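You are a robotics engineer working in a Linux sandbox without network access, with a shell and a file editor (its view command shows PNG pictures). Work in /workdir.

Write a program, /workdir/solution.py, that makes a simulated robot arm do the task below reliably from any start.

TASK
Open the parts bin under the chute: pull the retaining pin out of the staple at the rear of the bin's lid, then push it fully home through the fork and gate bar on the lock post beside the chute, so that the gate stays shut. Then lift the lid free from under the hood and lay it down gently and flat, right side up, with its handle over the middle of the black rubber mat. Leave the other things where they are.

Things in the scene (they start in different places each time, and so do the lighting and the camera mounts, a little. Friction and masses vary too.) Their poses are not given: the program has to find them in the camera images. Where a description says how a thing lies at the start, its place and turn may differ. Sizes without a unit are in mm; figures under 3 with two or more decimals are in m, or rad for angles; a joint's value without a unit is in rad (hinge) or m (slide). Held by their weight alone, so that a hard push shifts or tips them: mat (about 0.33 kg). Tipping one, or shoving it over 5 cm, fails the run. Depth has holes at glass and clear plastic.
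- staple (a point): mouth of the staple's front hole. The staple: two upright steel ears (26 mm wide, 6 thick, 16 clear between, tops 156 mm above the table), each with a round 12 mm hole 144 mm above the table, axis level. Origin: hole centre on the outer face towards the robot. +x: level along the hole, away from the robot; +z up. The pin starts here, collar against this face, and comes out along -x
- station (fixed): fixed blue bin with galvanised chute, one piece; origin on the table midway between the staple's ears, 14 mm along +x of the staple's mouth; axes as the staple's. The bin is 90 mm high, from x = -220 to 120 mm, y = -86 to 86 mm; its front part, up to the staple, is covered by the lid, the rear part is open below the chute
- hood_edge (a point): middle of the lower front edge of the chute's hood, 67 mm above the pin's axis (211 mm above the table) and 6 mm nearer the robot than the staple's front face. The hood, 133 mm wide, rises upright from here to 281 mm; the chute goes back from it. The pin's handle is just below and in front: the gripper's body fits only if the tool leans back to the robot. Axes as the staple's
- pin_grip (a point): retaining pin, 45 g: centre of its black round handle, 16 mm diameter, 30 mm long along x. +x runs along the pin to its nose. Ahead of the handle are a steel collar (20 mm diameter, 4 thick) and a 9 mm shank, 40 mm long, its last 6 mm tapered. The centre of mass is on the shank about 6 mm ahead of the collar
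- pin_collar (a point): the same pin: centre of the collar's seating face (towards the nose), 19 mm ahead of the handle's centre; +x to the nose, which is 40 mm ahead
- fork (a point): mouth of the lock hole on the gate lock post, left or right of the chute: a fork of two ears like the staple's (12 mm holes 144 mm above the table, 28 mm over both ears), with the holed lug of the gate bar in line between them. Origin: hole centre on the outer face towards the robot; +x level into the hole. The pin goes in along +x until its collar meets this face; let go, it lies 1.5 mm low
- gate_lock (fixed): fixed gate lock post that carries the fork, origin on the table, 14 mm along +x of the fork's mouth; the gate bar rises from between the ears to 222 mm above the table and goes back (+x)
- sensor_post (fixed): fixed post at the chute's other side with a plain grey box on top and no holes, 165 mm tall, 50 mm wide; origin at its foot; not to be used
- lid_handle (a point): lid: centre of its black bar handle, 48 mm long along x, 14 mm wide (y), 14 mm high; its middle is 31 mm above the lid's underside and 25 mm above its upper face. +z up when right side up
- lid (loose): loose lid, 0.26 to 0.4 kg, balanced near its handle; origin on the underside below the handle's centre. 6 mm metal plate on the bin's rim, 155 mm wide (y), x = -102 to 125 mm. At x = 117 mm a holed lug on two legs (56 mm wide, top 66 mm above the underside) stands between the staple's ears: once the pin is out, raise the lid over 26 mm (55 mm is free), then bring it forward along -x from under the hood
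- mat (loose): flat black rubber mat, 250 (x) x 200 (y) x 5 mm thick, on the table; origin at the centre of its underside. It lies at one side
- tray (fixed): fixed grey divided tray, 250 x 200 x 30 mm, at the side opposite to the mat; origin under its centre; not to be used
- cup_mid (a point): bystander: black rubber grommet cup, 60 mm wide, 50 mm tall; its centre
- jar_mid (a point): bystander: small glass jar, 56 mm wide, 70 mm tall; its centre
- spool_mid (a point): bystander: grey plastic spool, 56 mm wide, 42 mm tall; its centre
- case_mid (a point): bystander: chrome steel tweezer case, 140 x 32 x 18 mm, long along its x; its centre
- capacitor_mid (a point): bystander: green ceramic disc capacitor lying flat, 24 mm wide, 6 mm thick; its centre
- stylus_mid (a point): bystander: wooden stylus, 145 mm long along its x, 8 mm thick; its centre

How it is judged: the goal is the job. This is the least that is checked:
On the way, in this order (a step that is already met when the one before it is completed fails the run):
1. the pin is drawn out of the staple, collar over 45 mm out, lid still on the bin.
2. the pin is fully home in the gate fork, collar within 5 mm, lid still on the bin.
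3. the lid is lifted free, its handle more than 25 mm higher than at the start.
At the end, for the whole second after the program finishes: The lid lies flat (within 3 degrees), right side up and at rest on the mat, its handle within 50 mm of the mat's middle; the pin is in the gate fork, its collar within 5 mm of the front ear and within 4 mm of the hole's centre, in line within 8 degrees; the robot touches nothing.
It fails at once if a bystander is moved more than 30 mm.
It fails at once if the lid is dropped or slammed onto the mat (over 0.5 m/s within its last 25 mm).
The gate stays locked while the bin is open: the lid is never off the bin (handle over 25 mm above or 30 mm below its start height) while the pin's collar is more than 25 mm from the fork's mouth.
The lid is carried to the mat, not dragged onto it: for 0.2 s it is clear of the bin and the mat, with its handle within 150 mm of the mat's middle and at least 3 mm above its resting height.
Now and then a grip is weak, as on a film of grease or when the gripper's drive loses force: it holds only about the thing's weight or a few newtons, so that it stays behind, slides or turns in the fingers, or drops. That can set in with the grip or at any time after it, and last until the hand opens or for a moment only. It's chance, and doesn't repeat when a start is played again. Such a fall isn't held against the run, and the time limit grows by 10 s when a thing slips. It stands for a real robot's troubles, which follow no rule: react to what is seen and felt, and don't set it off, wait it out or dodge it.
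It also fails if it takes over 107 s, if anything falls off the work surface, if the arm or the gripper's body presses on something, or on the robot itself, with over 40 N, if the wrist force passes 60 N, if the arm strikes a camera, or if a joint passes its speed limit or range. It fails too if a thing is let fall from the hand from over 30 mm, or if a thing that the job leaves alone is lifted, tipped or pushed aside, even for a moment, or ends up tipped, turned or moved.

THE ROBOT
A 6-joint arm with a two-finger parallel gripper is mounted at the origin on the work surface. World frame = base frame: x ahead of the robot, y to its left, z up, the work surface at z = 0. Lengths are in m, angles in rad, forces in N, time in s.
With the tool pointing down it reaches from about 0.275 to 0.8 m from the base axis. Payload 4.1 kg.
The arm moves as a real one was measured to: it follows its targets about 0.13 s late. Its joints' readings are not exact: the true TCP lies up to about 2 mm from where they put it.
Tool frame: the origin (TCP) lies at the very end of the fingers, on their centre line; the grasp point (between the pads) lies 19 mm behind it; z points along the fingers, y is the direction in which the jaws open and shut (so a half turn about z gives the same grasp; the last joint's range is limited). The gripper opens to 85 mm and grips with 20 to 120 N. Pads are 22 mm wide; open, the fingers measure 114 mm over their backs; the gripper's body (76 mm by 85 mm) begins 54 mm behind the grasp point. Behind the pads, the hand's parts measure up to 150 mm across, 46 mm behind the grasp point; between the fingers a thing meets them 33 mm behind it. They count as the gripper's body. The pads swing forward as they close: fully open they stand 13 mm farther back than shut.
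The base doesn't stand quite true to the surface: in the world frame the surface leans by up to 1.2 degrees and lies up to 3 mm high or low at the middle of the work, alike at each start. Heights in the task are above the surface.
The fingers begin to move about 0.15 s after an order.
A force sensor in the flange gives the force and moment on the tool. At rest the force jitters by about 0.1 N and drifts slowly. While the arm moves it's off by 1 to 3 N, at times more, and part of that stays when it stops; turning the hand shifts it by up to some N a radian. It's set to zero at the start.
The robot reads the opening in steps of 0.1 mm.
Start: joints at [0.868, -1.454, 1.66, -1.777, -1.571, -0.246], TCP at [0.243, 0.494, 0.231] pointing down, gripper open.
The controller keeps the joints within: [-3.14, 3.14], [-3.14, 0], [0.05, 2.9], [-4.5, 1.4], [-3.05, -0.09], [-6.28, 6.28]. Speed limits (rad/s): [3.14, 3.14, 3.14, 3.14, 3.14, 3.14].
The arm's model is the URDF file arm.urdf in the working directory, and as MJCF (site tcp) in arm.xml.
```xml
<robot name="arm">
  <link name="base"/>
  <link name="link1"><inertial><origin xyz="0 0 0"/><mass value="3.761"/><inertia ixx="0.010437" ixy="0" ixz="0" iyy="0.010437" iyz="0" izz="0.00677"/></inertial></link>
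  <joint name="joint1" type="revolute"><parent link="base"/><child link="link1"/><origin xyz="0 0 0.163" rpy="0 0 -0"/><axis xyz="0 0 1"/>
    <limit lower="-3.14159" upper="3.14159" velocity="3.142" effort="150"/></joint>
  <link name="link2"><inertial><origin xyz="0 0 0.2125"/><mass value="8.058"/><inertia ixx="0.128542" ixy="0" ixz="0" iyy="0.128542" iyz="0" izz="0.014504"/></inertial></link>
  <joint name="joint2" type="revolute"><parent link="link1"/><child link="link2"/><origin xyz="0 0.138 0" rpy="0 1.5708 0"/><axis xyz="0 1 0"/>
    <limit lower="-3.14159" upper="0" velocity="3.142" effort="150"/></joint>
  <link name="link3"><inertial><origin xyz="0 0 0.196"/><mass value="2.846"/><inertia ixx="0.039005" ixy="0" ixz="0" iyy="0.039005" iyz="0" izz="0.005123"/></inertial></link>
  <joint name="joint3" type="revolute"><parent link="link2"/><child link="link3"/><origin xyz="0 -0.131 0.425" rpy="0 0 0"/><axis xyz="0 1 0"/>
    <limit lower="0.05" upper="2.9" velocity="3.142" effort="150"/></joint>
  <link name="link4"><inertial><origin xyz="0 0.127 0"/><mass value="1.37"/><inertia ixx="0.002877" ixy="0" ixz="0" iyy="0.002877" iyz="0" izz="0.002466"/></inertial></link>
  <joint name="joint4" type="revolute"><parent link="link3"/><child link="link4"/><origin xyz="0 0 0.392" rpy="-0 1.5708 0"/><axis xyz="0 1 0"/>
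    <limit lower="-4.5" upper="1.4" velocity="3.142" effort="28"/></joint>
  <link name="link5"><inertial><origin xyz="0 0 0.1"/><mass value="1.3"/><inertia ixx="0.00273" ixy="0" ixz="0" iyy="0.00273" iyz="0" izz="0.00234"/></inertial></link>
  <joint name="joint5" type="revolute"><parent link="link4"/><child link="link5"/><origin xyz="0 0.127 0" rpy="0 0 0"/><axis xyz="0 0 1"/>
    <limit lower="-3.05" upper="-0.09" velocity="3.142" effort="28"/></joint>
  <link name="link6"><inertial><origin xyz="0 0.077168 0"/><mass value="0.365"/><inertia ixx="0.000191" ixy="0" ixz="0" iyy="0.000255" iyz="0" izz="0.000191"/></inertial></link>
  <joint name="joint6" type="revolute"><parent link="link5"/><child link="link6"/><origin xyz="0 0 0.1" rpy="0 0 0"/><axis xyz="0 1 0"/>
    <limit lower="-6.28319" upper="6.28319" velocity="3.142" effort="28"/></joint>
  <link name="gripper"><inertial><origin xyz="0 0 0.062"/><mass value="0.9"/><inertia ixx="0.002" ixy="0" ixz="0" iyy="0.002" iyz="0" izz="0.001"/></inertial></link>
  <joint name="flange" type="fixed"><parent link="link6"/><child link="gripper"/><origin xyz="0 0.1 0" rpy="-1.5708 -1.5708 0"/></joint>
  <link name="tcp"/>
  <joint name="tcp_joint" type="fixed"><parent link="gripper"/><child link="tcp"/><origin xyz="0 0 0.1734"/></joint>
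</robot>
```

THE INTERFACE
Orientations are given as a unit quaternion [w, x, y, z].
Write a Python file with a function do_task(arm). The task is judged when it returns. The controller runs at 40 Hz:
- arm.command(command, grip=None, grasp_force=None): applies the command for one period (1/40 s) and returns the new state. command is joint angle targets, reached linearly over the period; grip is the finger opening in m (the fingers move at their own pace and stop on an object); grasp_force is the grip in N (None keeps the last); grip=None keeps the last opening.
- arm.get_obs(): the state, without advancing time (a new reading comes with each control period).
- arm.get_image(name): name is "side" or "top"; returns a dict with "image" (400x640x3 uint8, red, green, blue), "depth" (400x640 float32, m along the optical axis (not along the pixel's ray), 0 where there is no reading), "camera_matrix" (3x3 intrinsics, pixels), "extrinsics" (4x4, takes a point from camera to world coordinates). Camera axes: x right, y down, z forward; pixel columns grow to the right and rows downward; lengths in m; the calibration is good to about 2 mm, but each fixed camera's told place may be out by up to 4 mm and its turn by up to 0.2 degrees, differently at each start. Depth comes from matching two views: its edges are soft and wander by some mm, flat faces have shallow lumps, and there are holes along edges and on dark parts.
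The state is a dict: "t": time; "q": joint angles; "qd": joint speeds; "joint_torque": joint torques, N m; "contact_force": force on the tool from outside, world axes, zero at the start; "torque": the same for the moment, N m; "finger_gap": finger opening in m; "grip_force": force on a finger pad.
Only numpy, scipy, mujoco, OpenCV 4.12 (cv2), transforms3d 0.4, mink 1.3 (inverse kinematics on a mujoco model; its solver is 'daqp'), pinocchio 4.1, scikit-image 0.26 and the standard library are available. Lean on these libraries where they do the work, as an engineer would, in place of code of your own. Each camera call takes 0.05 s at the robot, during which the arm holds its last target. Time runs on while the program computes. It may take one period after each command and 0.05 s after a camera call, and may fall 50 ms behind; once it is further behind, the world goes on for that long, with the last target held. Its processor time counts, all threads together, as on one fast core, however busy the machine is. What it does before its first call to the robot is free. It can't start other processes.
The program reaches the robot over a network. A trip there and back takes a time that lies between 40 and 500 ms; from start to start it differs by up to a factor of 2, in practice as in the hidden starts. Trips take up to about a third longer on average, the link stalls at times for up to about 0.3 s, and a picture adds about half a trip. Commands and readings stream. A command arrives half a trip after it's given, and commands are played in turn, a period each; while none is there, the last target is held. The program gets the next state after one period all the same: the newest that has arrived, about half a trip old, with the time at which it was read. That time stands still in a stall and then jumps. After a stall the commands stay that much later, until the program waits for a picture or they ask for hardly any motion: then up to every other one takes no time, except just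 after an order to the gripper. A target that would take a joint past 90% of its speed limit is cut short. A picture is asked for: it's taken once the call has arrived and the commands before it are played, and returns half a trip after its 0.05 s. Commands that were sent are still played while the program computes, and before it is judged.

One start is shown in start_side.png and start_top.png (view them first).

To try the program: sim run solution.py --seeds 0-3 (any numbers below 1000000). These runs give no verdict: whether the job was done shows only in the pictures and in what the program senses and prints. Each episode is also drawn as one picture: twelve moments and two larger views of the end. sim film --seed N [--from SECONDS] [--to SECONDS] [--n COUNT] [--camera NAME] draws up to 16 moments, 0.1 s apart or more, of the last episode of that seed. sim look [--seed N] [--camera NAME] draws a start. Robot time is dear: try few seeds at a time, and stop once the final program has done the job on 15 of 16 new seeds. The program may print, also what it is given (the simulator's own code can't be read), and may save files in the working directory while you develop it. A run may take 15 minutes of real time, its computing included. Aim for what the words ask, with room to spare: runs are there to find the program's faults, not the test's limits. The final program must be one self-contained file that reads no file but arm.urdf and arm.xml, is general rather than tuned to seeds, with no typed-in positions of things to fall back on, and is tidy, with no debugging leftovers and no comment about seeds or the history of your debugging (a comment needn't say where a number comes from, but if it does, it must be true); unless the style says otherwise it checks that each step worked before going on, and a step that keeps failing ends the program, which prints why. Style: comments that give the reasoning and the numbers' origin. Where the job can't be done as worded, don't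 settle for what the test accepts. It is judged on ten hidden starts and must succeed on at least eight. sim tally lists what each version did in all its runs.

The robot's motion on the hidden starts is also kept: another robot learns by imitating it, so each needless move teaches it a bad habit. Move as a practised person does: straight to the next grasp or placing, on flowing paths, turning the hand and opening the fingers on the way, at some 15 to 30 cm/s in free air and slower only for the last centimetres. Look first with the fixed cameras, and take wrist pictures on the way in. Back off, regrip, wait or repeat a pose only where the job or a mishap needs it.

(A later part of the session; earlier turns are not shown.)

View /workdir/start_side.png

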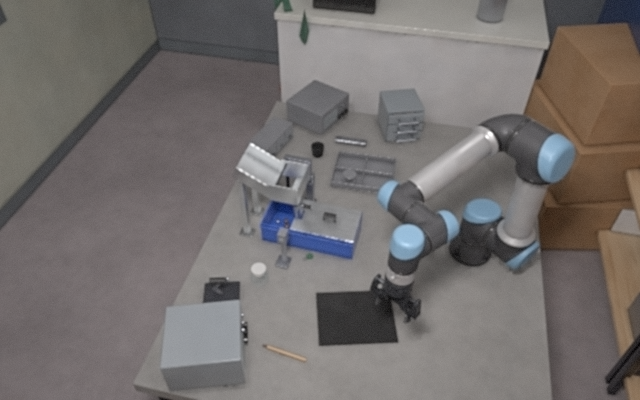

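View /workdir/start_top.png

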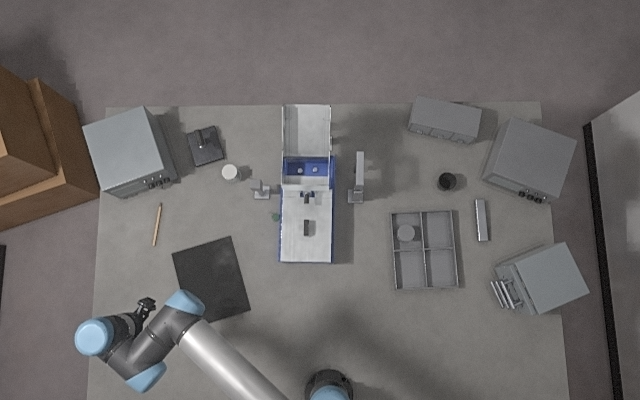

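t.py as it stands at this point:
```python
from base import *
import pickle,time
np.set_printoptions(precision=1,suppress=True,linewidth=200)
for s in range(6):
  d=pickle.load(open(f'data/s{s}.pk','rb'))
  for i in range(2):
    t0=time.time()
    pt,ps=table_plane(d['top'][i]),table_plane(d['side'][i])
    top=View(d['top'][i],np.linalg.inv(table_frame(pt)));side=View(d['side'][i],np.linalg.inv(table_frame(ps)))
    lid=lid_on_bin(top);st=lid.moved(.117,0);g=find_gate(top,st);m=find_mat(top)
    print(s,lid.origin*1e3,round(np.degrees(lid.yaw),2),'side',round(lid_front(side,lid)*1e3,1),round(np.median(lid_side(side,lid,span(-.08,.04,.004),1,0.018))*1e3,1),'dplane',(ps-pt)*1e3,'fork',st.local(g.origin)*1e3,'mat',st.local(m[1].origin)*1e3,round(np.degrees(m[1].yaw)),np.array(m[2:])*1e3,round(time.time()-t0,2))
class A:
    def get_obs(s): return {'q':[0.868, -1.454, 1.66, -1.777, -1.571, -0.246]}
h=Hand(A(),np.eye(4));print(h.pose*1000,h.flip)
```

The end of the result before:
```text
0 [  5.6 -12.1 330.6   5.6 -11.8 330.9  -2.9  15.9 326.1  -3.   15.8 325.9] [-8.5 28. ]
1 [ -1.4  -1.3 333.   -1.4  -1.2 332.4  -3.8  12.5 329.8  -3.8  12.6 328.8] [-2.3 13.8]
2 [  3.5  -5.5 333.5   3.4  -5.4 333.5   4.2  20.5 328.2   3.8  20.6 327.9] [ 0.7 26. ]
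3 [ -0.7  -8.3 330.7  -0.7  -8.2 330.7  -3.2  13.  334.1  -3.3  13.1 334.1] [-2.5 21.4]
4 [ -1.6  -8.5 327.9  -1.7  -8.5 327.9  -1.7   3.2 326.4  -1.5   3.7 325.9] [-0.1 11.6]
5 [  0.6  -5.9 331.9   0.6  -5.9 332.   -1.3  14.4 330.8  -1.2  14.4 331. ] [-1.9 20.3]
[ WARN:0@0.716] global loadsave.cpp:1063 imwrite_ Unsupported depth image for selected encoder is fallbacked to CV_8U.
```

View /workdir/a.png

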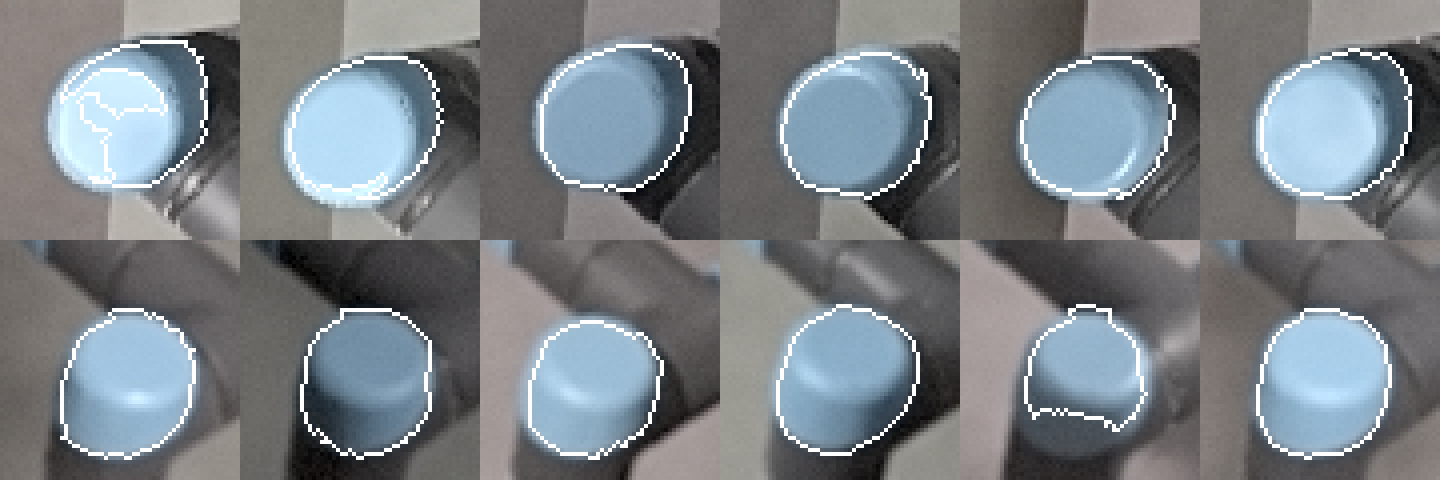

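```bash
cd /workdir; cat > solution.py <<'E'
"""Move the retaining pin from the lid's staple to the gate fork, then lay the lid on the mat.

All places are kept in the *table frame*: the surface is z = 0, and x and y are as the top
camera sees them. That camera's pose error (several mm) is common to everything it sees, so
the step from staple to fork comes out good to about 1 mm. The error itself only enters the
one transform from table frame to robot base, which is refined by touch at the first grasp.

Units are m, rad, N and s. A number marked "task" is from the task's description; one marked
"measured" was read from pictures or force readings of this cell.
"""
from collections import deque
from dataclasses import dataclass, replace

import cv2
import mujoco
import numpy as np
from scipy import ndimage
from scipy.spatial.transform import Rotation

MM = 1e-3
DT = 1 / 40
UP = np.array([0.0, 0.0, 1.0])
MODEL = mujoco.MjModel.from_xml_path("arm.xml")

# Staple, fork and pin (task).
HOLE_Z = 144 * MM
PIN_SAG = 1.5 * MM            # a free 9 mm shank lies this low in a 12 mm hole
SHANK = 40 * MM
COLLAR = 19 * MM              # from the handle's centre to the collar's seating face
HANDLE_HALF = 15 * MM
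# A loose pin rests on its collar and its nose; from its sizes that is this attitude.
LYING_PITCH, LYING_HEIGHT = np.radians(-9), 12.7 * MM

# Bin, lid and mat (task).
RIM_Z, LID_TOP_Z = 90 * MM, 96 * MM
LID_FRONT, LID_REAR, LID_HALF_WIDTH = -102 * MM, 125 * MM, 77.5 * MM
LID_TO_STAPLE = 103 * MM      # lug at x = 117 mm, the staple's mouth 14 mm before it
LID_HANDLE_Z = 31 * MM
MAT_LENGTH, MAT_WIDTH, MAT_Z = 250 * MM, 200 * MM, 5 * MM

# Top of the gate bar: height from the task, outline and place measured.
BAR_Z, BAR_LENGTH, BAR_WIDTH, BAR_TO_FORK = 222 * MM, 100 * MM, 20 * MM, 60 * MM

# Hand.
PAD_HALF = 11 * MM            # task
WRIST_TO_TCP = 0.2734         # URDF; the sensor's moment is about link6's origin (measured)
OPEN = 40 * MM                # 12 mm to spare on each side of either handle
# The gentlest grips that hold well: the thing then slides in the pads (at some 40 N for the
# pin, measured) before a jam can bring the wrist to its 60 N limit.
PIN_FORCE, LID_FORCE = 20.0, 22.0
SIDE_STIFFNESS = 5.5 / MM     # N/m along the jaws, with the pin in the staple (measured)
# A rigid contact builds about 19 N/mm and is reported some 0.35 s late (both measured), so
# where one is expected the target may lead the last reported position by only this much.
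LEAD = 1.9 * MM
FAST, NEAR = 0.28, 0.07       # m/s in free air, and for the last centimetres


class Failure(Exception):
    """The job cannot go on; the message says why."""


# ------------------------------------------------------------------------------ geometry

def span(first, last, step):
    return np.arange(first, last + step / 2, step)


def nearest_turn(angle, near, period):
    """The angle that equals `angle` modulo `period` and is closest to `near`."""
    return near + (angle - near + period / 2) % period - period / 2


def attitude(yaw, lean=0.0, roll=0.0):
    """Turn about z, then raise the +x axis by `lean`, then roll about that axis."""
    return Rotation.from_euler("ZYX", [yaw, -lean, roll]).as_matrix()


def make_pose(tcp, rotation, yaw_near):
    """A hand pose is [x, y, z, yaw, lean, roll]; all angles zero is straight down."""
    yaw, pitch, roll = Rotation.from_matrix(rotation).as_euler("ZYX")
    return np.r_[tcp, nearest_turn(yaw, yaw_near, 2 * np.pi), -pitch, roll]


def shifted(pose, offset):
    return pose + np.r_[offset, 0, 0, 0]


def backed_off(pose, distance):
    """The pose drawn back along the fingers."""
    return shifted(pose, distance * attitude(*pose[3:])[:, 2])


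class Spot:
    """A place and a heading on the table, used as a local frame."""

    def __init__(self, xy, yaw):
        self.origin, self.yaw, self.axes = np.array([xy[0], xy[1], 0.0]), yaw, attitude(yaw)

    def at(self, x, y, z):
        return self.origin + np.stack(np.broadcast_arrays(x, y, z), -1) @ self.axes.T

    def local(self, points):
        return (points - self.origin) @ self.axes

    def moved(self, x, y, turn=0.0):
        return Spot(self.at(x, y, 0), self.yaw + turn)


@dataclass
class PinGrip:
    """The TCP's place in the pin's frame (origin in the handle), and the lean with the pin level.

    At 36 degrees the gripper's body clears the hood's edge by 15 mm. With the TCP 6.5 mm under
    the axis the pads cover 23 mm of the handle and stop 6 mm short of the collar.
    """
    ahead: float = -0.5 * MM
    above: float = -6.5 * MM
    lean: float = np.radians(36)

    def pose(self, handle, yaw, pitch=0.0, roll=0.0):
        pin = attitude(yaw, pitch, roll)
        return make_pose(handle + pin @ [self.ahead, 0, self.above], pin @ attitude(0, self.lean), yaw)

    def drooped(self, angle):
        """The grip after the pin has turned nose down about its handle."""
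        ahead, _, above = attitude(0, angle) @ [self.ahead, 0, self.above]
        return PinGrip(ahead, above, self.lean + angle)


def fingertip_drop(pose, gap):
    """How far the fingers' lowest corner is under the TCP, at a given opening."""
    x, y, z = attitude(*pose[3:])[2]
    swing = 13 * MM * (gap / 0.085) ** 2      # the pads stand 13 mm back when fully open (task)
    return PAD_HALF * abs(x) + (gap / 2 + 7 * MM) * abs(y) - swing * z


# ---------------------------------------------------------------------------- perception

class View:
    """One picture, with its rays and depth points in the frame that `from_world` leads to."""

    def __init__(self, picture, from_world=np.eye(4)):
        self.rgb = picture["image"].astype(np.float32)
        self.grey = self.rgb.mean(2)
        self.K, self.T = picture["camera_matrix"], from_world @ picture["extrinsics"]
        depth = np.where(picture["depth"] > 0, picture["depth"], np.nan)
        v, u = np.indices(depth.shape)
        self.rays = np.dstack([u, v, np.ones_like(u)]) @ (self.T[:3, :3] @ np.linalg.inv(self.K)).T
        self.points = self.T[:3, 3] + self.rays * depth[..., None]
        self.height = self.points[..., 2].astype(np.float32)
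        self.in_reach = np.hypot(self.points[..., 0], self.points[..., 1]) < 0.85

    def pixels(self, points):
        camera = (points - self.T[:3, 3]) @ self.T[:3, :3] @ self.K.T
        return (camera[..., :2] / camera[..., 2:]).astype(np.float32)

    def patch(self, layer, spot, xs, ys, z):
        """A layer of the picture resampled on a level grid: rows along x, columns along y."""
        how = cv2.INTER_NEAREST if layer is self.height else cv2.INTER_CUBIC
        return cv2.remap(layer, self.pixels(spot.at(xs[:, None], ys[None, :], z)), None, how)

    def on_plane(self, mask, point, normal=UP):
        """Where the masked pixels' rays meet a plane: much sharper than the depth's own edges."""
        rays, eye = self.rays[mask], self.T[:3, 3]
        return eye + rays * ((point - eye) @ normal / (rays @ normal))[:, None]


FINE = 0.25 * MM              # sampling step for edges; a pixel is about 3 mm


def fit_plane(points, bands=(20, 10, 7, 6, 6)):
    """Robust near-level plane: a point on it, its upward normal and the share of inliers."""
    design = np.c_[points[:, :2], np.ones(len(points))]
    keep = np.ones(len(points), bool)
    for band in bands:
        plane = np.linalg.lstsq(design[keep], points[keep, 2], rcond=None)[0]
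        keep = abs(design @ plane - points[:, 2]) < band * MM
    normal = np.array([-plane[0], -plane[1], 1.0])
    middle = design.mean(0)
    return np.r_[middle[:2], middle @ plane], normal / np.linalg.norm(normal), keep.mean()


def table_frame(picture):
    """Transform from the table frame to the world, as one camera's depth tells it."""
    view = View(picture)
    point, normal, _ = fit_plane(view.points[view.in_reach & (abs(view.height) < 0.03)][::3])
    frame = np.eye(4)
    frame[:3, :3] = Rotation.from_rotvec(np.cross(UP, normal)).as_matrix()
    frame[:3, 3] = point - frame[:3, :3] @ [point[0], point[1], 0]
    return frame


def largest(mask):
    labels, _ = ndimage.label(mask)
    return labels == 1 + np.argmax(np.bincount(labels.ravel(), minlength=2)[1:])


def rectangle(points):
    """Smallest enclosing rectangle: its spot (+x along it, away from the robot), length, width."""
    centre, (a, b), angle = cv2.minAreaRect(points[:, :2].astype(np.float32))
    yaw = np.radians(angle + (90 if b > a else 0))
    return Spot(centre, nearest_turn(yaw, 0, np.pi)), max(a, b), min(a, b)


def lid_side_error(view, lid, xs, side, z):
    """Along y, how far one long edge of the lid is from where `lid` puts it, at each x.

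    The metal plate lies on a blue rim, so its edges are strongest in the red channel.
    """
    ys = span(-15 * MM, 15 * MM, FINE)
    red = view.patch(view.rgb, lid, xs, side * (LID_HALF_WIDTH + ys), z)[..., 0]
    return side * ys[ndimage.gaussian_filter(red, (1, 4), order=(0, 1)).argmin(1)]


def lid_front_error(view, lid):
    xs = span(-18 * MM, 18 * MM, FINE)
    red = view.patch(view.rgb, lid, LID_FRONT + xs, span(-0.06, 0.06, 3 * MM), LID_TOP_Z)[..., 0]
    return xs[ndimage.gaussian_filter1d(red.mean(1), 4, order=1).argmax()]


def find_closed_lid(top):
    """The lid on its bin: roughly from depth, then to a fraction of a pixel from colour."""
    blue = top.rgb[..., 2] > 1.3 * top.rgb[..., 0]
    level = top.in_reach & (abs(top.height - LID_TOP_Z) < 12 * MM) & ~blue
    solid = ndimage.binary_fill_holes(ndimage.binary_closing(level))
    plate = largest(ndimage.binary_opening(solid, iterations=5)) & level
    if plate.sum() < 1500:    # half of the lid's area in pixels
        raise Failure("no lid on a bin is to be seen")
    lid, length, _ = rectangle(top.points[plate])
    lid = lid.moved(-LID_FRONT - length / 2, 0)       # the hood hides the rear end
    xs = span(-0.08, 0.08, 4 * MM)
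    for _ in range(3):
        errors = [lid_side_error(top, lid, xs, side, LID_TOP_Z) for side in (1, -1)]
        turn, y = np.polyfit(xs, np.mean(errors, 0), 1)
        lid = lid.moved(lid_front_error(top, lid), y, turn)
    return lid


def find_fork(top, staple):
    """The fork's mouth, from the gate bar's top, which is far easier to see than the ears.

    The bar is the only thing of its height beside the chute, and runs parallel to the bin.
    """
    points = staple.local(top.points[abs(top.height - BAR_Z) < 12 * MM])
    points = points[(abs(points[:, 1]) > 0.1) & (abs(points[:, 1]) < 0.25) & (abs(points[:, 0] - 0.05) < 0.12)]
    if len(points) < 50:
        raise Failure("the gate bar is not to be seen beside the chute")
    bar = staple.moved(np.percentile(points[:, 0], [2, 98]).mean(), np.median(points[:, 1]))

    def middle(patch, offsets, size):
        # The best pair of colour edges `size` apart; the roots keep one glint from deciding.
        slope = ndimage.gaussian_filter1d(patch, 3, axis=0, order=1)
        edge, n = np.sqrt(np.linalg.norm(slope, axis=-1).mean(1)), round(size / FINE)
        return offsets[np.argmax(edge[:-n] + edge[n:])] + size / 2

    ys, xs = span(-17 * MM, 17 * MM, FINE), span(-57 * MM, 57 * MM, FINE)
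    across = top.patch(top.rgb, bar, span(-0.04, 0.04, 2 * MM), ys, BAR_Z).swapaxes(0, 1)
    bar = bar.moved(0, middle(across, ys, BAR_WIDTH))
    along = top.patch(top.rgb, bar, xs, span(-6 * MM, 6 * MM, 2 * MM), BAR_Z)
    return bar.moved(middle(along, xs, BAR_LENGTH) - BAR_TO_FORK, 0)


def find_mat(views):
    """The dark flat patch that best matches the mat's size, in whichever view shows it whole."""
    best, least = None, 40 * MM
    for top in views:
        grey = cv2.blur(top.grey, (3, 3))
        table = np.median(grey[top.in_reach & (abs(top.height) < 15 * MM)])
        for share in (0.35, 0.5, 0.65):               # how black it looks depends on the light
            dark = (grey < share * table) & ~(abs(top.height) > 20 * MM)
            patch = largest(cv2.morphologyEx(dark.astype(np.uint8), cv2.MORPH_OPEN, np.ones((5, 5))))
            if patch.sum() > 1000:
                mat, length, width = rectangle(top.on_plane(patch, MAT_Z * UP))
                misfit = abs(length - MAT_LENGTH) + abs(width - MAT_WIDTH)
                if misfit < least:
                    best, least = mat, misfit
        if least < 8 * MM:
            break
    if best is None:
        raise Failure("the mat is not to be seen")
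    return best


def held_collar(top, fork, expected):
    """The held pin's collar, as x in the fork's frame; None if no level shank sticks out."""
    xs = expected + span(-22 * MM, 22 * MM, FINE)
    grey = top.patch(top.grey, fork, xs, span(-5 * MM, 5 * MM, MM), HOLE_Z).mean(1)
    black, light = np.percentile(grey[:40], 30), np.percentile(grey[-50:], 30)
    # The step from black handle to steel; the collar's seating face is 4 mm farther (task).
    collar = xs[np.argmax(np.cumsum((black + light) / 2 - np.clip(grey, black, light)))] + 4 * MM
    # So thin a thing shows in depth as a ridge or as holes; either differs from the table.
    height = top.patch(top.height, fork, collar + span(12 * MM, 26 * MM, 2 * MM),
                       span(-8 * MM, 8 * MM, 2 * MM), HOLE_Z)
    return collar if (~(height < 0.06)).any(1).mean() > 0.8 else None


def pin_in_hole(top, hole):
    """How far the collar of a pin in this hole stands out of it; None if there is no pin."""
    ys = span(-4 * MM, 4 * MM, MM)
    xs = span(-80 * MM, -2 * MM, FINE)
    light = np.log(np.maximum(top.patch(top.grey, hole, xs, ys, HOLE_Z).mean(1), 5))
    behind, handle = round(7 * MM / FINE), round(24 * MM / FINE)
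    step = np.correlate(light, np.r_[np.ones(behind) / behind, -np.ones(handle) / handle])
    for _ in range(3):        # a shadow can outdo the handle's end, but it has no height
        best = step.argmax()
        end = xs[best + behind]
        height = top.patch(top.height, hole, end + span(4 * MM, 14 * MM, 2 * MM), ys, HOLE_Z)
        if (height > 0.112).sum() > (height <= 0.112).sum():
            return -end - COLLAR - HANDLE_HALF
        step[max(best - behind, 0):best + behind] = -np.inf
    return None


def find_loose_pin(top, before):
    """A pin that lies somewhere it did not at the start: (its handle's spot, surface height).

    A template is turned through all headings and scored on three changes: darker at the
    handle, higher along the pin, and anything different along the shank.
    """
    rise = np.nan_to_num(top.height - before.height)
    arm = ndimage.binary_dilation(ndimage.binary_opening(abs(rise) > 0.05, iterations=3), iterations=5)
    usable = ~arm & ndimage.binary_closing(before.in_reach & (abs(before.height - 0.05) < 0.07), iterations=3)
    darker = np.clip(np.log((before.grey + 5) / (top.grey + 5)), -1, 1)
    layers = [(layer * usable).astype(np.float32)
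              for layer in (darker, np.clip(rise / (14 * MM), -0.5, 1), np.minimum(abs(darker), 0.4))]
    pitch = top.T[2, 3] / top.K[0, 0]                 # size of a pixel on the table
    v, u = np.mgrid[-22:23, -22:23] * pitch / MM
    best = 0.0, None, None, None
    for angle in span(0, 2 * np.pi, np.radians(7.5))[:-1]:
        x, y = u * np.cos(angle) + v * np.sin(angle), abs(v * np.cos(angle) - u * np.sin(angle))
        handle, shank = (abs(x) < 15) & (y < 8), (x > 19) & (x < 55) & (y < 4.5)
        shapes = [(handle, (abs(x) < 23) & (y < 16) & ~handle),
                  (handle | shank, (x > -28) & (x < 60) & (y < 22) & ((y > 13) | (x < -20))),
                  (shank, (x > 19) & (x < 55) & (y > 8) & (y < 15))]
        score = sum(cv2.filter2D(layer, -1, inner / inner.sum() - outer / outer.sum())
                    for layer, (inner, outer) in zip(layers, shapes))
        row, column = np.unravel_index(score.argmax(), score.shape)
        if score[row, column] > best[0]:
            best = score[row, column], row, column, angle
    score, row, column, angle = best
    if score < 0.6:
        return None
    near = np.s_[max(row - 4, 0):row + 5, max(column - 4, 0):column + 5]
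    surface = np.nanmedian(before.height[near])
    ends = ([row, row + round(20 * np.sin(angle))], [column, column + round(20 * np.cos(angle))])
    handle, ahead = top.on_plane(ends, (surface + LYING_HEIGHT) * UP)
    return Spot(handle, np.arctan2(*(ahead - handle)[1::-1])), surface


def find_loose_lid(top):
    """A lid that lies anyhow but right side up: (its handle's centre, its attitude) or None.

    The handle is the one short dark bar that stands some 30 mm over a flat plate.
    """
    around = cv2.medianBlur(top.grey.astype(np.uint8), 25)
    labels, _ = ndimage.label(ndimage.binary_opening(top.grey < 0.62 * around))
    sizes = np.bincount(labels.ravel())
    v, u = np.indices(labels.shape)
    best, most = None, 0.7
    for label in np.flatnonzero((sizes > 30) & (sizes < 170)):
        bar = labels == label
        distance = np.hypot(v - v[bar].mean(), u - u[bar].mean())
        ring = (distance > 11) & (distance < 22) & top.in_reach
        if ring.sum() < 600 or not (bar & top.in_reach).any():
            continue
        point, normal, share = fit_plane(top.points[ring])
        stands = np.nanpercentile((top.points[bar] - point) @ normal, 75)
        outline = top.on_plane(bar, point + 28 * MM * normal, normal)
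        centre = outline.mean(0)
        _, spread, axes = np.linalg.svd(outline - centre, full_matrices=False)
        if share > most and 12 * MM < stands < 45 * MM and spread[0] > 1.8 * spread[1] and -0.01 < point[2] < 0.15:
            along = axes[0] * np.sign(axes[0, 0])
            best, most = (centre - 3 * MM * normal, np.c_[along, np.cross(normal, along), normal]), share
    return best


def lid_lies_on(top, mat):
    """Whether the plate shows light, flat and low on the mat, wherever the arm leaves it open."""
    grid = mat, span(-0.09, 0.09, 3 * MM), span(-0.065, 0.065, 3 * MM), MAT_Z + 6 * MM
    u, v = np.round(top.pixels(mat.at(grid[1][:, None], grid[2], grid[3]))).astype(int).reshape(-1, 2).T
    low = top.height[v, u] < 30 * MM
    if low.mean() < 0.2:
        return False
    point, normal, _ = fit_plane(top.points[v, u][low])
    table = np.median(top.grey[top.in_reach & (abs(top.height) < 15 * MM)])
    return (abs(point[2] - grid[3]) < 6 * MM and normal[2] > np.cos(np.radians(4))
            and np.median(top.grey[v, u][low]) > 0.5 * table)


def obstruction(pose, gap, surface, views):
    """How much of the hand, at this pose and on the way in, is inside things that stand about.

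    A point counts if it is under the surface in every view, which leaves the arm itself out.
    """
    boxes = [(12, gap / 2 / MM + 14, 0, 45), (20, 65, 50, 115), (42, 42, 73, 330)]    # mm: task and measured
    hull = np.vstack([np.mgrid[-x:x:5j, -y:y:9j, near:far + 50:8].reshape(3, -1).T for x, y, near, far in boxes])
    points = pose[:3] + hull * MM @ attitude(*pose[3:]).T
    inside = points[:, 2] > surface + 8 * MM
    for top in views:
        u, v = np.clip(np.round(top.pixels(points)).astype(int), 0, np.array(top.grey.shape[::-1]) - 1).T
        inside &= top.height[v, u] > points[:, 2]
    return inside.sum()


# -------------------------------------------------------------------------------- motion

class Hand:
    """Streams hand poses, given in the table frame, and keeps the latest readings in that frame."""

    def __init__(self, arm, table):
        self.arm, self.table, self.data = arm, table, mujoco.MjData(MODEL)
        self.wrenches = deque(maxlen=40)
        self.read(arm.get_obs())
        self.q = np.array(self.obs["q"])
        tcp, rotation = self.forward(self.q)
        # Of the two half turns that give the same grasp, keep the one the hand starts nearer to.
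        self.down = np.diag([1.0, -1, -1] if rotation[0, 0] > 0 else [-1.0, 1, -1])
        self.pose = make_pose(tcp, rotation @ self.down, 0)

    def forward(self, q):
        self.data.qpos[:] = q
        mujoco.mj_kinematics(MODEL, self.data)
        to_table = self.table[:3, :3].T
        return (to_table @ (self.data.site_xpos[0] - self.table[:3, 3]),
                to_table @ self.data.site_xmat[0].reshape(3, 3))

    def inverse(self, pose, q):
        """Newton steps from a nearby solution, so the arm never changes its branch."""
        goal, jacobian = attitude(*pose[3:]) @ self.down, np.zeros((6, 6))
        for _ in range(3):
            tcp, rotation = self.forward(q)
            mujoco.mj_comPos(MODEL, self.data)
            mujoco.mj_jacSite(MODEL, self.data, jacobian[:3], jacobian[3:], 0)
            error = np.array([pose[:3] - tcp, Rotation.from_matrix(goal @ rotation.T).as_rotvec()])
            q = q + np.linalg.solve(jacobian, (error @ self.table[:3, :3].T).ravel())
        return q

    def can_reach(self, pose):
        """Whether the straight way to a pose stays clear of joint limits and singularities."""
        q = self.q
        for step in np.linspace(self.pose, pose, 40):
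            last, q = q, self.inverse(step, q)
            if (abs(q - last).max() > 0.25 or (q < MODEL.jnt_range[:, 0] + 0.2).any()
                    or (q > MODEL.jnt_range[:, 1] - 0.2).any()):
                return False
        return True

    def read(self, obs):
        self.obs, self.gap = obs, obs["finger_gap"]
        self.tcp = self.forward(obs["q"])[0]
        self.wrenches.append(np.array([obs["contact_force"], obs["torque"]]) @ self.table[:3, :3])

    def wrench(self, samples=1):
        """Force and moment, averaged over the latest readings."""
        return np.mean(list(self.wrenches)[-samples:], 0)

    def holding(self):
        return self.gap > 10 * MM                     # the handles are 14 and 16 mm thick

    def weak(self, force):
        return self.obs["grip_force"] < 0.7 * force   # a sound grip reads 0.95 to 1.2 (measured)

    def recentre(self, error):
        """Take in that things really are `error` from where the table frame had put them."""
        self.table[:3, 3] += self.table[:3, :3] @ error
        self.pose = shifted(self.pose, -error)

    def step(self, pose, gap=None, force=None):
        self.pose, self.q = pose, self.inverse(pose, self.q)
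        self.read(self.arm.command(self.q, gap, force))

    def hold(self, seconds):
        for _ in range(round(seconds / DT)):
            self.step(self.pose)

    def move(self, *legs, gap=None, stop=None, blend=0.4):
        """Flow through (pose, speed) legs; brake and return False if `stop()` turns true.

        The straight legs are smoothed in time over `blend` seconds, which rounds the corners
        (by about 7 mm at full speed) and bounds the acceleration.
        """
        times, poses = [0.0], [self.pose]
        for pose, speed in legs:
            change = pose - poses[-1]
            turning = np.linalg.norm(change[3:]) / 1.2                    # at most 1.2 rad/s
            times.append(times[-1] + max(np.linalg.norm(change[:3]) / speed, turning, 1e-3))
            poses.append(pose)
        window = np.hanning(round(blend / DT) + 2)[1:-1]
        ticks = np.arange(2 - len(window), np.ceil(times[-1] / DT) + len(window)) * DT
        path = np.transpose([np.convolve(np.interp(ticks, times, column), window / window.sum(), "valid")
                             for column in np.transpose(poses)])
        for i, pose in enumerate(path):
            self.step(pose, gap)
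            if stop and stop():
                for place in i + np.cumsum(np.linspace(1, 0, 8)[1:]):
                    self.step(np.array([np.interp(place, np.arange(len(path)), column) for column in path.T]))
                return False
        return True

    def feel(self, direction, travel, expected, speed, limit, give=0.0):
        """Advance until something pushes back with `limit` N: (distance, wrench at rest before).

        The distance is None if nothing does within `travel`. The hand creeps through the
        `expected` stretches and goes at `speed` between them. With `give` (m/s per N, for
        each table axis) it also yields to forces across its way.
        """
        start, first = self.pose, []
        ordered, rate, aside = 0.0, 0.0, np.zeros(3)
        for _ in range(round(15 / DT)):
            if len(first) < 10:                       # these readings date from before the start
                first.append(self.wrench())
            rest = np.median(first, 0)
            force = self.wrench(2)[0] - rest[0]
            done = (self.tcp - start[:3]) @ direction
            if -force @ direction > limit:
                return done, rest
            if done > travel - 0.5 * MM:
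                break
            bound = min([travel] + [max(near, done) + LEAD for near, far in expected if done < far])
            rate = max(0.0, min(rate + 0.2 * DT, speed, (bound - ordered) / 0.15))
            ordered += rate * DT
            across = force - direction * (force @ direction)
            across -= np.clip(across, -1.5, 1.5)      # the sensor wanders this much in motion
            aside = np.clip(aside + give * across * DT, -4 * MM, 4 * MM)
            self.step(shifted(start, ordered * direction + aside))
        return None, rest

    def close(self, force):
        """Grip, and return when the fingers have come to rest."""
        gaps = []
        for _ in range(round(2 / DT)):
            self.step(self.pose, 0.0, force)
            gaps.append((self.obs["t"], self.gap))
            recent = [gap for t, gap in gaps if t > self.obs["t"] - 0.1]
            if self.gap < 2 * MM or (self.obs["grip_force"] > 2 and len(gaps) > 4 and np.ptp(recent) < 0.7 * MM):
                return

    def open(self, gap=OPEN):
        """Let go, and return when the fingers are seen to have parted."""
        parted = min(self.gap + 3 * MM, gap - 2 * MM)
        for _ in range(round(2 / DT)):
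            self.step(self.pose, gap)
            if self.gap > parted:
                return
        raise Failure("the fingers do not open")


# ------------------------------------------------------------------------------- the job

class Job:
    STANDOFF = 16 * MM        # nose to fork when lining up: room for a pin that has slid forward

    def __init__(self, arm):
        self.arm = arm
        pictures = arm.get_image("top"), arm.get_image("side")
        frames = [table_frame(picture) for picture in pictures]
        top, side = (View(picture, np.linalg.inv(frame)) for picture, frame in zip(pictures, frames))
        self.from_world, self.views = np.linalg.inv(frames[0]), [top]
        self.lid = find_closed_lid(top)
        self.staple = self.lid.moved(LID_TO_STAPLE, 0)
        self.fork = find_fork(top, self.staple)
        self.fork_side = np.sign(self.staple.local(self.fork.origin)[1])
        # The cameras' pose errors are independent, so the robot goes by the mean of the two.
        # The side camera, on the left, sees the plate's near edge end at the rim's height.
        across = np.median(lid_side_error(side, self.lid, span(-0.08, 0.04, 4 * MM), 1, RIM_Z))
        self.hand = Hand(arm, np.mean(frames, 0))
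        self.hand.recentre(self.lid.axes @ [lid_front_error(side, self.lid), across, 0] / 2)
        self.grip = PinGrip()

    def look(self):
        self.views.append(View(self.arm.get_image("top"), self.from_world))
        return self.views[-1]

    def step_aside(self, side):
        """Lift the empty hand out of the top camera's way, to one side (0: just to the front)."""
        hand = self.hand
        clear = backed_off(hand.pose, 0.05)
        high = shifted(clear, max(0.22 - clear[2], 0) * UP)
        aside = np.r_[self.staple.at(-0.3, 0.33 * side, 0.25), self.staple.yaw, 0, 0]
        hand.move((clear, 0.15), (high, FAST), (aside, FAST))
        return self.look()

    # ---- pin

    def pin_pose(self, hole, out, aside=0.0, raised=0.0):
        """The hand's pose with the level pin's collar `out` before a hole's mouth."""
        return self.grip.pose(hole.at(-out - COLLAR, aside, HOLE_Z + raised), hole.yaw)

    def grasp_in_hole(self, hole, out):
        """Grip the pin where it sticks in a hole, and centre the hand on it. True if held."""
        hand = self.hand
        # Drawn out past its centre of mass (6 mm), the pin tips handle down through its 3 mm play.
        pitch = np.arctan2(3 * MM, np.clip(SHANK - 3 * MM - out, 8 * MM, 28 * MM)) if out > 6 * MM else 0.0
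        handle = hole.at(-out - COLLAR, 0, HOLE_Z - PIN_SAG - (out + COLLAR) * np.sin(pitch))
        self.grip = PinGrip()
        pose = self.grip.pose(handle, hole.yaw, pitch)
        hand.move((backed_off(pose, 0.1), FAST), (backed_off(pose, 0.02), 0.2), (pose, NEAR), gap=OPEN)
        for _ in range(3):
            hand.step(hand.pose, 0.0, PIN_FORCE)
            hand.hold(0.35)   # the readings are then of the arm at rest, the fingers not yet shut
            rest = hand.wrench(4)[0]
            hand.close(PIN_FORCE)
            if not hand.holding():
                return False
            on_collar = hand.gap > 17.5 * MM          # the collar is 20 mm, the handle 16
            if not on_collar and not hand.weak(PIN_FORCE):
                break
            print("the pads are on the collar" if on_collar else "the grip on the pin is weak", "- gripping again")
            hand.open()
            if on_collar:
                hand.recentre(-5 * MM * hole.axes[:, 0])
                hand.move((pose, NEAR))
        # A side force means the hand is off the hole's axis: by the force over the stiffness,
        # plus the 1.2 mm (measured) that the pin gives before it bears on the hole.
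        for _ in range(3):
            push = (hand.wrench(3)[0] - rest) @ hole.axes[:, 1]
            if abs(push) > 1.5:
                hand.recentre((push / SIDE_STIFFNESS + 1.2 * MM * np.sign(push)) * hole.axes[:, 1])
                hand.move((pose, 0.03), blend=0.15)
            if abs(push) < 14:                        # beyond that the fingers give as well
                break
            hand.hold(0.4)
        if pitch:
            hand.move((self.pin_pose(hole, out, raised=-PIN_SAG), 0.03))
        return True

    def draw_pin(self, out):
        """Pull the pin from the staple and bring it before the fork. True if it is still held."""
        hand = self.hand
        # Once the nose is out the hand rises, as the fingertips would graze the lid's handle.
        clear = self.pin_pose(self.staple, SHANK + 11 * MM, raised=-PIN_SAG / 2)
        over = self.pin_pose(self.staple, SHANK + 22 * MM, 10 * MM * self.fork_side, 14 * MM)
        return hand.move((clear, NEAR), (over, 0.12), (self.pin_pose(self.fork, SHANK + self.STANDOFF), 0.2),
                         stop=lambda: not hand.holding(), blend=0.3)

    def push_home(self, out):
        """Push the pin, its collar now `out` before the fork, in: (is it home, height of contact)."""
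        hand, (forward, sideways, _) = self.hand, self.fork.axes.T
        face = out - SHANK
        expected = [(face - 3 * MM, face + 2.5 * MM), (out - 2.5 * MM, np.inf)]
        give = np.array([0.3, 0.3, 0.15]) * MM        # gain x stiffness x delay stays near 0.6
        done, rest = hand.feel(forward, out + 14 * MM, expected, 0.025, 7.0, give)
        if done is None or not hand.holding():
            return False, None
        # The force's line of action tells how high the contact is: moment = lever x force.
        hand.hold(0.4)
        force, moment = (hand.wrench(7) - rest) @ self.fork.axes
        if force[0] > -4:
            return False, None
        wrist = self.fork.local(backed_off(hand.pose, WRIST_TO_TCP)[:3])
        height = wrist[2] + (moment[1] - wrist[0] * force[2]) / force[0]
        home = done > out - 6 * MM and abs(height - HOLE_Z) < 20 * MM
        if home and done > out + 4 * MM:
            # Too far for the collar, unless the pin slid back in the pads. Before letting go,
            # make sure that the fork holds it: only then does it resist a move to the side.
            hand.move((shifted(hand.pose, -2.5 * MM * forward), 0.02), blend=0.15)
            hand.hold(0.4)
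            seated = hand.pose
            home = hand.feel(sideways, 7 * MM, [], 0.008, 4.0)[0] is not None
            hand.move((seated, 0.02), blend=0.15)
        return home, height

    def insert_pin(self):
        """From the standoff, put the held pin home. False if it is lost or needs a new grip."""
        hand, out = self.hand, SHANK + self.STANDOFF
        # The tapered nose finds a hole that is within about 3.5 mm, hence the steps of the search.
        aims = [(0, 0), (0, 3.5 * MM), (0, -3.5 * MM), (3.5 * MM, 0), (-3.5 * MM, 0)]
        for attempt in range(6):
            collar = held_collar(self.look(), self.fork, -out)
            if collar is None or not hand.holding():
                return False
            slid = collar + out
            if abs(slid) > 2.5 * MM:                  # less than that is within the picture's error
                if attempt and slid < -4 * MM:        # a mere touch pushed it back: a weak grip
                    return False
                self.grip = replace(self.grip, ahead=self.grip.ahead - slid)
            else:
                slid = 0.0
            home, height = self.push_home(out - slid)
            if home:
                return True
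            print("the pin did not go home")
            hand.move((shifted(hand.pose, -3 * MM * self.fork.axes[:, 0]), 0.03), blend=0.15)
            low = None if height is None else HOLE_Z + aims[0][1] - height
            hopeless = low is None or abs(low) > 25 * MM or hand.weak(PIN_FORCE)
            hand.move((self.pin_pose(self.fork, out, *aims[0]), 0.05))
            if hopeless:
                return False
            if abs(low) > 3 * MM:
                print(f"its nose hangs {low / MM:.0f} mm low - levelling it")
                self.grip = self.grip.drooped(np.arcsin(low / (COLLAR + SHANK)))
            else:
                aims.pop(0)
            if not aims or not np.radians(18) < self.grip.lean < np.radians(62):
                return False
            hand.move((self.pin_pose(self.fork, out, *aims[0]), 0.05))
        return False

    def touch_down(self, surface, gap, limit):
        """Lower the fingertips onto a surface, learn its height, and rise until they would clear it shut."""
        hand = self.hand
        start = hand.pose
        above = start[2] - fingertip_drop(start, gap) - surface
        done, _ = hand.feel(-UP, above + 8 * MM, [(above - 5 * MM, np.inf)], 0.02, limit)
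        if done is not None and abs(above - done) < 8 * MM:
            hand.recentre((above - done + 0.5 * MM) * UP)     # 0.5 mm is what the hand yields
        lowest = max(fingertip_drop(start, gap), fingertip_drop(start, 15 * MM))
        return np.r_[start[:2], surface + lowest + MM, start[3:]]

    def lift_lying_pin(self, pose, yaw, surface, roll=0.0):
        """Close on a pin that lies between the fingers and bring it before the fork."""
        hand = self.hand
        hand.move((pose, 0.03), blend=0.15)
        hand.close(PIN_FORCE)
        if not hand.holding() or hand.gap > 17.5 * MM:
            hand.open()
            return False
        pin = attitude(yaw, LYING_PITCH, roll)
        fingers = pin.T @ attitude(*pose[3:])[:, 2]
        self.grip = PinGrip(above=(pose[2] - surface - LYING_HEIGHT) / pin[2, 2],
                            lean=np.arctan2(-fingers[0], fingers[2]))
        clear = backed_off(pose, 0.04)
        high = shifted(clear, max(0.19 - clear[2], 0) * UP)
        before = self.pin_pose(self.fork, SHANK + 0.07, raised=0.04)
        hand.move((clear, 0.12), (high, 0.2), (before, 0.2), (self.pin_pose(self.fork, SHANK + self.STANDOFF), 0.12),
                  stop=lambda: not hand.holding())
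        return hand.holding()

    def regrip_on_lid(self):
        """Lay the pin on the lid, which turns it back in the pads however it hangs, and grip anew."""
        print("the pin has moved in the fingers - setting it on the lid for a new grip")
        hand, lean = self.hand, PinGrip.lean + LYING_PITCH
        # Beside the lid's handle, sweeping backwards so that a hanging nose trails and cannot dig in.
        y, yaw = 42 * MM * self.fork_side, self.lid.yaw
        high = np.r_[self.lid.at(-0.015, y, LID_TOP_Z + 0.08), yaw, np.radians(52), 0]
        low = np.r_[self.lid.at(-0.072, y, LID_TOP_Z + 0.018), yaw, lean, 0]
        rise = np.r_[hand.pose[:3] - 0.03 * self.fork.axes[:, 0] + 0.045 * UP, hand.pose[3:]]
        if not hand.move((rise, 0.15), (high, 0.15), (low, 0.05), stop=lambda: not hand.holding()):
            return False
        hand.hold(0.3)
        pose = self.touch_down(LID_TOP_Z, hand.gap, 10.0)
        hand.move((pose, 0.03), blend=0.15)
        hand.open(24 * MM)    # too little for the pin to roll away
        return self.lift_lying_pin(pose, yaw, LID_TOP_Z)

    def pick_up_pin(self, top, pin, surface):
        """Take a fallen pin by its handle, leaning the hand as its surroundings allow."""
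        hand, gap = self.hand, 34 * MM
        surface = min((0.0, MAT_Z, LID_TOP_Z), key=lambda known: abs(known - surface))
        yaw = nearest_turn(pin.yaw, self.staple.yaw, 2 * np.pi)
        handle = pin.at(0, 0, surface + LYING_HEIGHT)
        choices = []
        for roll in np.radians([0, 12, -12, 24, -24]):        # the pin is round, so any roll will do
            for lean in np.radians([36, 22, 50]):
                pose = PinGrip(lean=lean).pose(handle, yaw, LYING_PITCH, roll)
                if hand.can_reach(pose):
                    choices.append((obstruction(pose, gap, surface, [self.views[0], top]), len(choices), pose, roll))
        if not choices or min(choices)[0] > 12:               # a few points are soft depth edges
            raise Failure("the pin has fallen where the hand cannot get at it")
        _, _, pose, roll = min(choices)
        near = backed_off(pose, (surface + 10 * MM + fingertip_drop(pose, gap) - pose[2]) / attitude(*pose[3:])[2, 2])
        near[:2] = backed_off(pose, 2 * MM)[:2]
        above = backed_off(near, 0.06)
        hand.move((shifted(above, max(0.22 - above[2], 0) * UP), FAST), (above, 0.2), (near, NEAR), gap=gap)
        hand.hold(0.2)
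        return self.lift_lying_pin(self.touch_down(surface, gap, 5.0), yaw, surface, roll)

    def fetch_pin(self):
        """Look for a pin that the hand has lost, and take it: (is it held, is it home)."""
        self.hand.step(self.hand.pose, OPEN)
        for side in (0, -self.fork_side, self.fork_side):
            top = self.step_aside(side)
            out = pin_in_hole(top, self.fork)
            if out is not None:
                print(f"the pin is in the fork, {out / MM:.0f} mm out")
                if out < 3.5 * MM:
                    return False, True
                home = self.grasp_in_hole(self.fork, out) and self.push_home(out)[0]
                if not home:
                    self.hand.open()
                return False, home
            out = pin_in_hole(top, self.staple)
            if out is not None:
                print(f"the pin is in the staple, {out / MM:.0f} mm out")
                return self.grasp_in_hole(self.staple, out) and self.draw_pin(out), False
            found = find_loose_pin(top, self.views[0])
            if found:
                print("the pin has fallen - picking it up")
                return self.pick_up_pin(top, *found), False
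        raise Failure("the pin is lost and nowhere to be seen")

    def lock_gate(self):
        """Put the pin home. Ends with the lid's handle gripped and the pin seen in the fork."""
        hand = self.hand
        if pin_in_hole(self.views[0], self.staple) is None:
            raise Failure("the pin is not in the staple")
        held, home = self.grasp_in_hole(self.staple, 0.0) and self.draw_pin(0.0), False
        disturbed = False
        for _ in range(7):
            if held:
                home = self.insert_pin()
            if home:
                if disturbed:                         # without its pin the lid may have been nudged
                    self.lid = find_closed_lid(self.views[-1]) if not held else self.lid
                hand.open()
                self.reach_for_lid(self.lid.at(0, 0, RIM_Z + LID_HANDLE_Z), self.lid.axes, leave=True)
                # The fingers take about as long to shut as a picture takes, and nothing hides the fork now.
                hand.step(hand.pose, 0.0, LID_FORCE)
                out = pin_in_hole(self.look(), self.fork)
                if out is not None and out < 4 * MM:
                    return
                print("the pin is not seen home in the fork")
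                hand.close(LID_FORCE)
                hand.open()
                held = False
            if held and hand.holding():
                held, home = self.regrip_on_lid(), False
            else:
                held, home = self.fetch_pin()
        raise Failure("the pin would not go home in the fork")

    # ---- lid

    TCP_UNDER_HANDLE = 12 * MM    # the pads cover the whole bar, their tips 13 mm over the plate

    def reach_for_lid(self, handle, rotation, leave=False):
        hand = self.hand
        pose = make_pose(handle - self.TCP_UNDER_HANDLE * rotation[:, 2], rotation, self.staple.yaw)
        legs = [(backed_off(hand.pose, 0.04), 0.15)] if leave else []
        hand.move(*legs, (backed_off(pose, 0.06), FAST), (backed_off(pose, 0.02), 0.15), (pose, NEAR), gap=OPEN)

    def set_lid_down(self, above, doubt):
        """Lower the lid, thought to be `above` its support give or take `doubt`, and let go."""
        hand = self.hand
        # 9 N is its weight (under 4 N) and a light press, enough to flatten a lid that hangs askew.
        done, _ = hand.feel(-UP, above + 0.02, [(above - doubt, np.inf)], 0.03, 9.0)
        if done is None and hand.holding():
            raise Failure("nothing is felt under the lid")
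        hand.open()

    def carry_lid(self, mat, doubt):
        """Lift the gripped lid and lay it on the mat. False if it slipped or snagged on the way."""
        hand, staple = self.hand, self.staple
        for _ in range(3):
            hand.close(LID_FORCE)
            if not hand.holding() or not hand.weak(LID_FORCE):
                break
            print("the grip on the lid is weak - gripping again")
            hand.open()
        if not hand.holding():
            return False
        start, rest = hand.pose, hand.wrench(3)[0]
        tcp_z = LID_HANDLE_Z - self.TCP_UNDER_HANDLE          # over the lid's underside
        # It needs 26 mm and has 55 (task); 45 mm still frees a lid that has slid down the pads.
        z = RIM_Z + 45 * MM + tcp_z
        x, y, _ = staple.local(start[:3])
        mat_y = staple.local(mat.origin)[1]
        yaw = nearest_turn(mat.yaw, start[3], np.pi)
        lifted = np.r_[start[:2], z, start[3], 0, 0]
        legs = [(lifted, 0.1)]
        # Forward until the lid's corners, however turned, pass the pin's handle by 20 mm. Only
        # beyond the posts does it head for the mat, and over the 70 mm jar until it is there.
        corner = np.hypot(LID_REAR, LID_HALF_WIDTH)
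        front = min(staple.local(self.fork.origin)[0], 0) - COLLAR - HANDLE_HALF - corner - 20 * MM
        past = np.clip(mat_y, -0.26, 0.26)
        if x > front and abs(y) < 0.26:
            legs.append((np.r_[staple.at(front, y, z), start[3], 0, 0], 0.18))
        if (past - y) * np.sign(mat_y) > 0:
            legs.append((np.r_[staple.at(front, past, z), (start[3] + 3 * yaw) / 4, 0, 0], FAST))
        placed = np.r_[mat.at(0, 0, MAT_Z + tcp_z), yaw, 0, 0]
        legs += [(shifted(placed, 0.09 * UP), FAST), (shifted(placed, 0.03 * UP), 0.2),
                 (shifted(placed, (doubt + MM) * UP), NEAR)]

        def trouble():
            return not hand.holding() or np.linalg.norm(hand.wrench(2)[0] - rest) > 22

        if hand.move(*legs, stop=trouble):
            self.set_lid_down(doubt + MM, doubt)
            return True
        if hand.holding() and np.linalg.norm(hand.pose[:2] - placed[:2]) < 0.02:
            hand.open()       # it hung low in the fingers and has met the mat early
            return True
        if hand.holding():
            print("the lid has snagged - putting it back")
            hand.move((np.r_[hand.pose[:2], z, hand.pose[3:]], NEAR), (lifted, 0.1))
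            hand.hold(0.3)
            self.set_lid_down(z - start[2], 15 * MM)
        return False

    def lay_lid_on_mat(self):
        hand, mat = self.hand, find_mat(self.views)
        away = -np.sign(self.staple.local(mat.origin)[1])
        doubt = 2.5 * MM      # rim to mat is a known step; a fallen lid's height is less sure
        for _ in range(4):
            if self.carry_lid(mat, doubt):
                hand.move((backed_off(hand.pose, 0.08), 0.2))
                if lid_lies_on(self.look(), mat):
                    return
            print("the lid is not on the mat - looking for it")
            hand.step(hand.pose, OPEN)
            found = find_loose_lid(self.step_aside(away)) or find_loose_lid(self.step_aside(-away))
            if found is None:
                raise Failure("the lid's handle is nowhere to be seen")
            handle, rotation = found
            if (np.linalg.norm(handle - mat.at(0, 0, MAT_Z + LID_HANDLE_Z)) < 15 * MM
                    and rotation[2, 2] > np.cos(np.radians(2.5))):
                return
            self.reach_for_lid(handle, rotation)
            doubt = 7 * MM
        raise Failure("the lid keeps slipping from the fingers")


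def do_task(arm):
    try:
        job = Job(arm)
        job.lock_gate()
        print("the pin is home in the gate fork")
        job.lay_lid_on_mat()
        print("the lid lies on the mat")
    except Failure as reason:
        print("stopped:", reason)
E
cat > harness.txt <<'E'

import pickle, traceback, builtins
_task = do_task
class Spy:
    def __init__(s, arm): s.arm=arm; s.log=[]; s.pics=[]; s.job=None; s.fault=None; s.t=0
    def get_obs(s): return s.arm.get_obs()
    def get_image(s, n):
        p=s.arm.get_image(n); s.pics.append((len(s.log),n,p)); return p
    def command(s, q, g=None, f=None):
        if s.fault: q,g,f=s.fault(s,q,g,f)
        o=s.arm.command(q,g,f); s.t=o['t']
        h=s.job.hand
        s.log.append(np.r_[o['t'],h.pose[:3],h.pose[3:5],h.tcp,o['contact_force']@h.table[:3,:3],o['torque'],o['finger_gap'],o['grip_force']])
        return o
def _wrap(cls,name,spy):
    f=getattr(cls,name) if cls else globals()[name]
    def w(*a,**k):
        t=spy.t;i=len(spy.log);r=f(*a,**k)
        def sh(r):
            if isinstance(r,tuple): return tuple(sh(x) for x in r)
            if isinstance(r,Spot): return (np.round(r.origin[:2]*1e3,1).tolist(),round(float(np.degrees(r.yaw)),1))
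            if isinstance(r,(float,np.floating)): return round(float(r)*1e3,1)
            if isinstance(r,np.ndarray): return np.round(r*1e3,1).tolist() if r.size==3 else '.'
            return r
        print('  [%.1f-%.1f #%d] %s%s -> %s'%(t,spy.t,i,name,sh(a[1]) if name=='recentre' else (sh((a[2],)) if name=='feel' else ''),sh(r)));return r
    if cls: setattr(cls,name,w)
    else: globals()[name]=w
def do_task(arm):
    spy=Spy(arm)
    init=Job.__init__
    def ini(s,a): spy.job=s; init(s,a)
    Job.__init__=ini
    for n in ('held_collar','pin_in_hole','find_loose_pin','find_loose_lid','find_mat','lid_lies_on'): _wrap(None,n,spy)
    for n in ('recentre','feel'): _wrap(Hand,n,spy)
    for n in ('grasp_in_hole','draw_pin','push_home','carry_lid','lift_lying_pin'): _wrap(Job,n,spy)
    if 'setup' in globals(): setup(spy)
    try: _task(spy)
    except Exception: print(traceback.format_exc())
    key='%08d'%(abs(spy.pics[0][2]['extrinsics'][0,3])*1e8);j=spy.job;L=np.array(spy.log)
    w=(L[:,16]>2)&(L[:,16]<14)&(L[:,15]>.01)
    print(key,'weak samples',w.sum(),(L[w,0].min(),L[w,0].max()) if w.any() else '')
    pickle.dump(dict(log=L,pics=spy.pics,marks=[],st=(j.staple.origin,j.staple.yaw),fork=j.fork.origin,from_world=j.from_world),open(f'data/r{key}.pk','wb'))
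E
cat > t3.py <<'E'
from solution import *
import pickle
for f in ('e34582601','e34068816'):
    d=pickle.load(open(f'data/{f}.pk','rb'));P=d['pics'];W=np.linalg.inv(table_frame(P[0]));V=[View(p,W) for p in P[::2]]
    lid=find_closed_lid(V[0]);st=lid.moved(LID_TO_STAPLE,0);fk=find_fork(V[0],st)
    print(st.local(fk.origin),pin_in_hole(V[0],st),pin_in_hole(V[0],fk),held_collar(V[3],fk,-.052),pin_in_hole(V[4],fk),pin_in_hole(V[4],st),find_loose_pin(V[4],V[0]),find_loose_lid(V[0])[0]-lid.origin)
for s in range(6):
    d=pickle.load(open(f'data/s{s}.pk','rb'));W=np.linalg.inv(table_frame(d['top'][0]));v=View(d['top'][0],W);lid=find_closed_lid(v);st=lid.moved(LID_TO_STAPLE,0)
    r=find_loose_lid(v);print(pin_in_hole(v,st),lid.local(r[0]),np.degrees(make_pose(r[0],r[1],0)[3:]-[lid.yaw,0,0]),find_mat([v]).origin,find_loose_pin(View(d['top'][1],W),v))
E
python3 t3.py
```

```text
[-0.00715341 -0.15227318  0.        ] -0.0012500000000000393 None -0.05399999999999998 None None (<solution.Spot object at 0x7f47ec15bb50>, np.float32(0.058492027)) [ 4.00003369e-04 -1.10529543e-04  1.18930224e-01]
[ 0.00344559 -0.15465679  0.        ] 0.00024999999999996206 None -0.05274999999999998 0.004249999999999966 None (<solution.Spot object at 0x7f480df194f0>, np.float32(0.008313046)) [-0.00037758 -0.00100561  0.12094048]
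-0.0012500000000000393 [ 4.13865096e-04 -3.05803447e-05  1.18930224e-01] [-1.65144526  0.08383829  0.86901235] [ 0.3433969 -0.3867023  0.       ] None
0.001249999999999963 [-1.38401911e-03 -2.93698875e-05  1.19384783e-01] [-1.97057703 -1.26866857  0.30306739] [0.44553876 0.38181382 0.        ] None
Traceback (most recent call last):
  File "/workdir/t3.py", line 9, in <module>
    r=find_loose_lid(v);print(pin_in_hole(v,st),lid.local(r[0]),np.degrees(make_pose(r[0],r[1],0)[3:]-[lid.yaw,0,0]),find_mat([v]).origin,find_loose_pin(View(d['top'][1],W),v))
                                                                                                                                          ~~~~~~~~~~~~~~^^^^^^^^^^^^^^^^^^^^^^^
  File "/workdir/solution.py", line 346, in find_loose_pin
    handle, ahead = top.on_plane(ends, (surface + LYING_HEIGHT) * UP)
                    ~~~~~~~~~~~~^^^^^^^^^^^^^^^^^^^^^^^^^^^^^^^^^^^^^
  File "/workdir/solution.py", line 164, in on_plane
    rays, eye = self.rays[mask], self.T[:3, 3]
                ~~~~~~~~~^^^^^^
IndexError: index 400 is out of bounds for axis 0 with size 400
```

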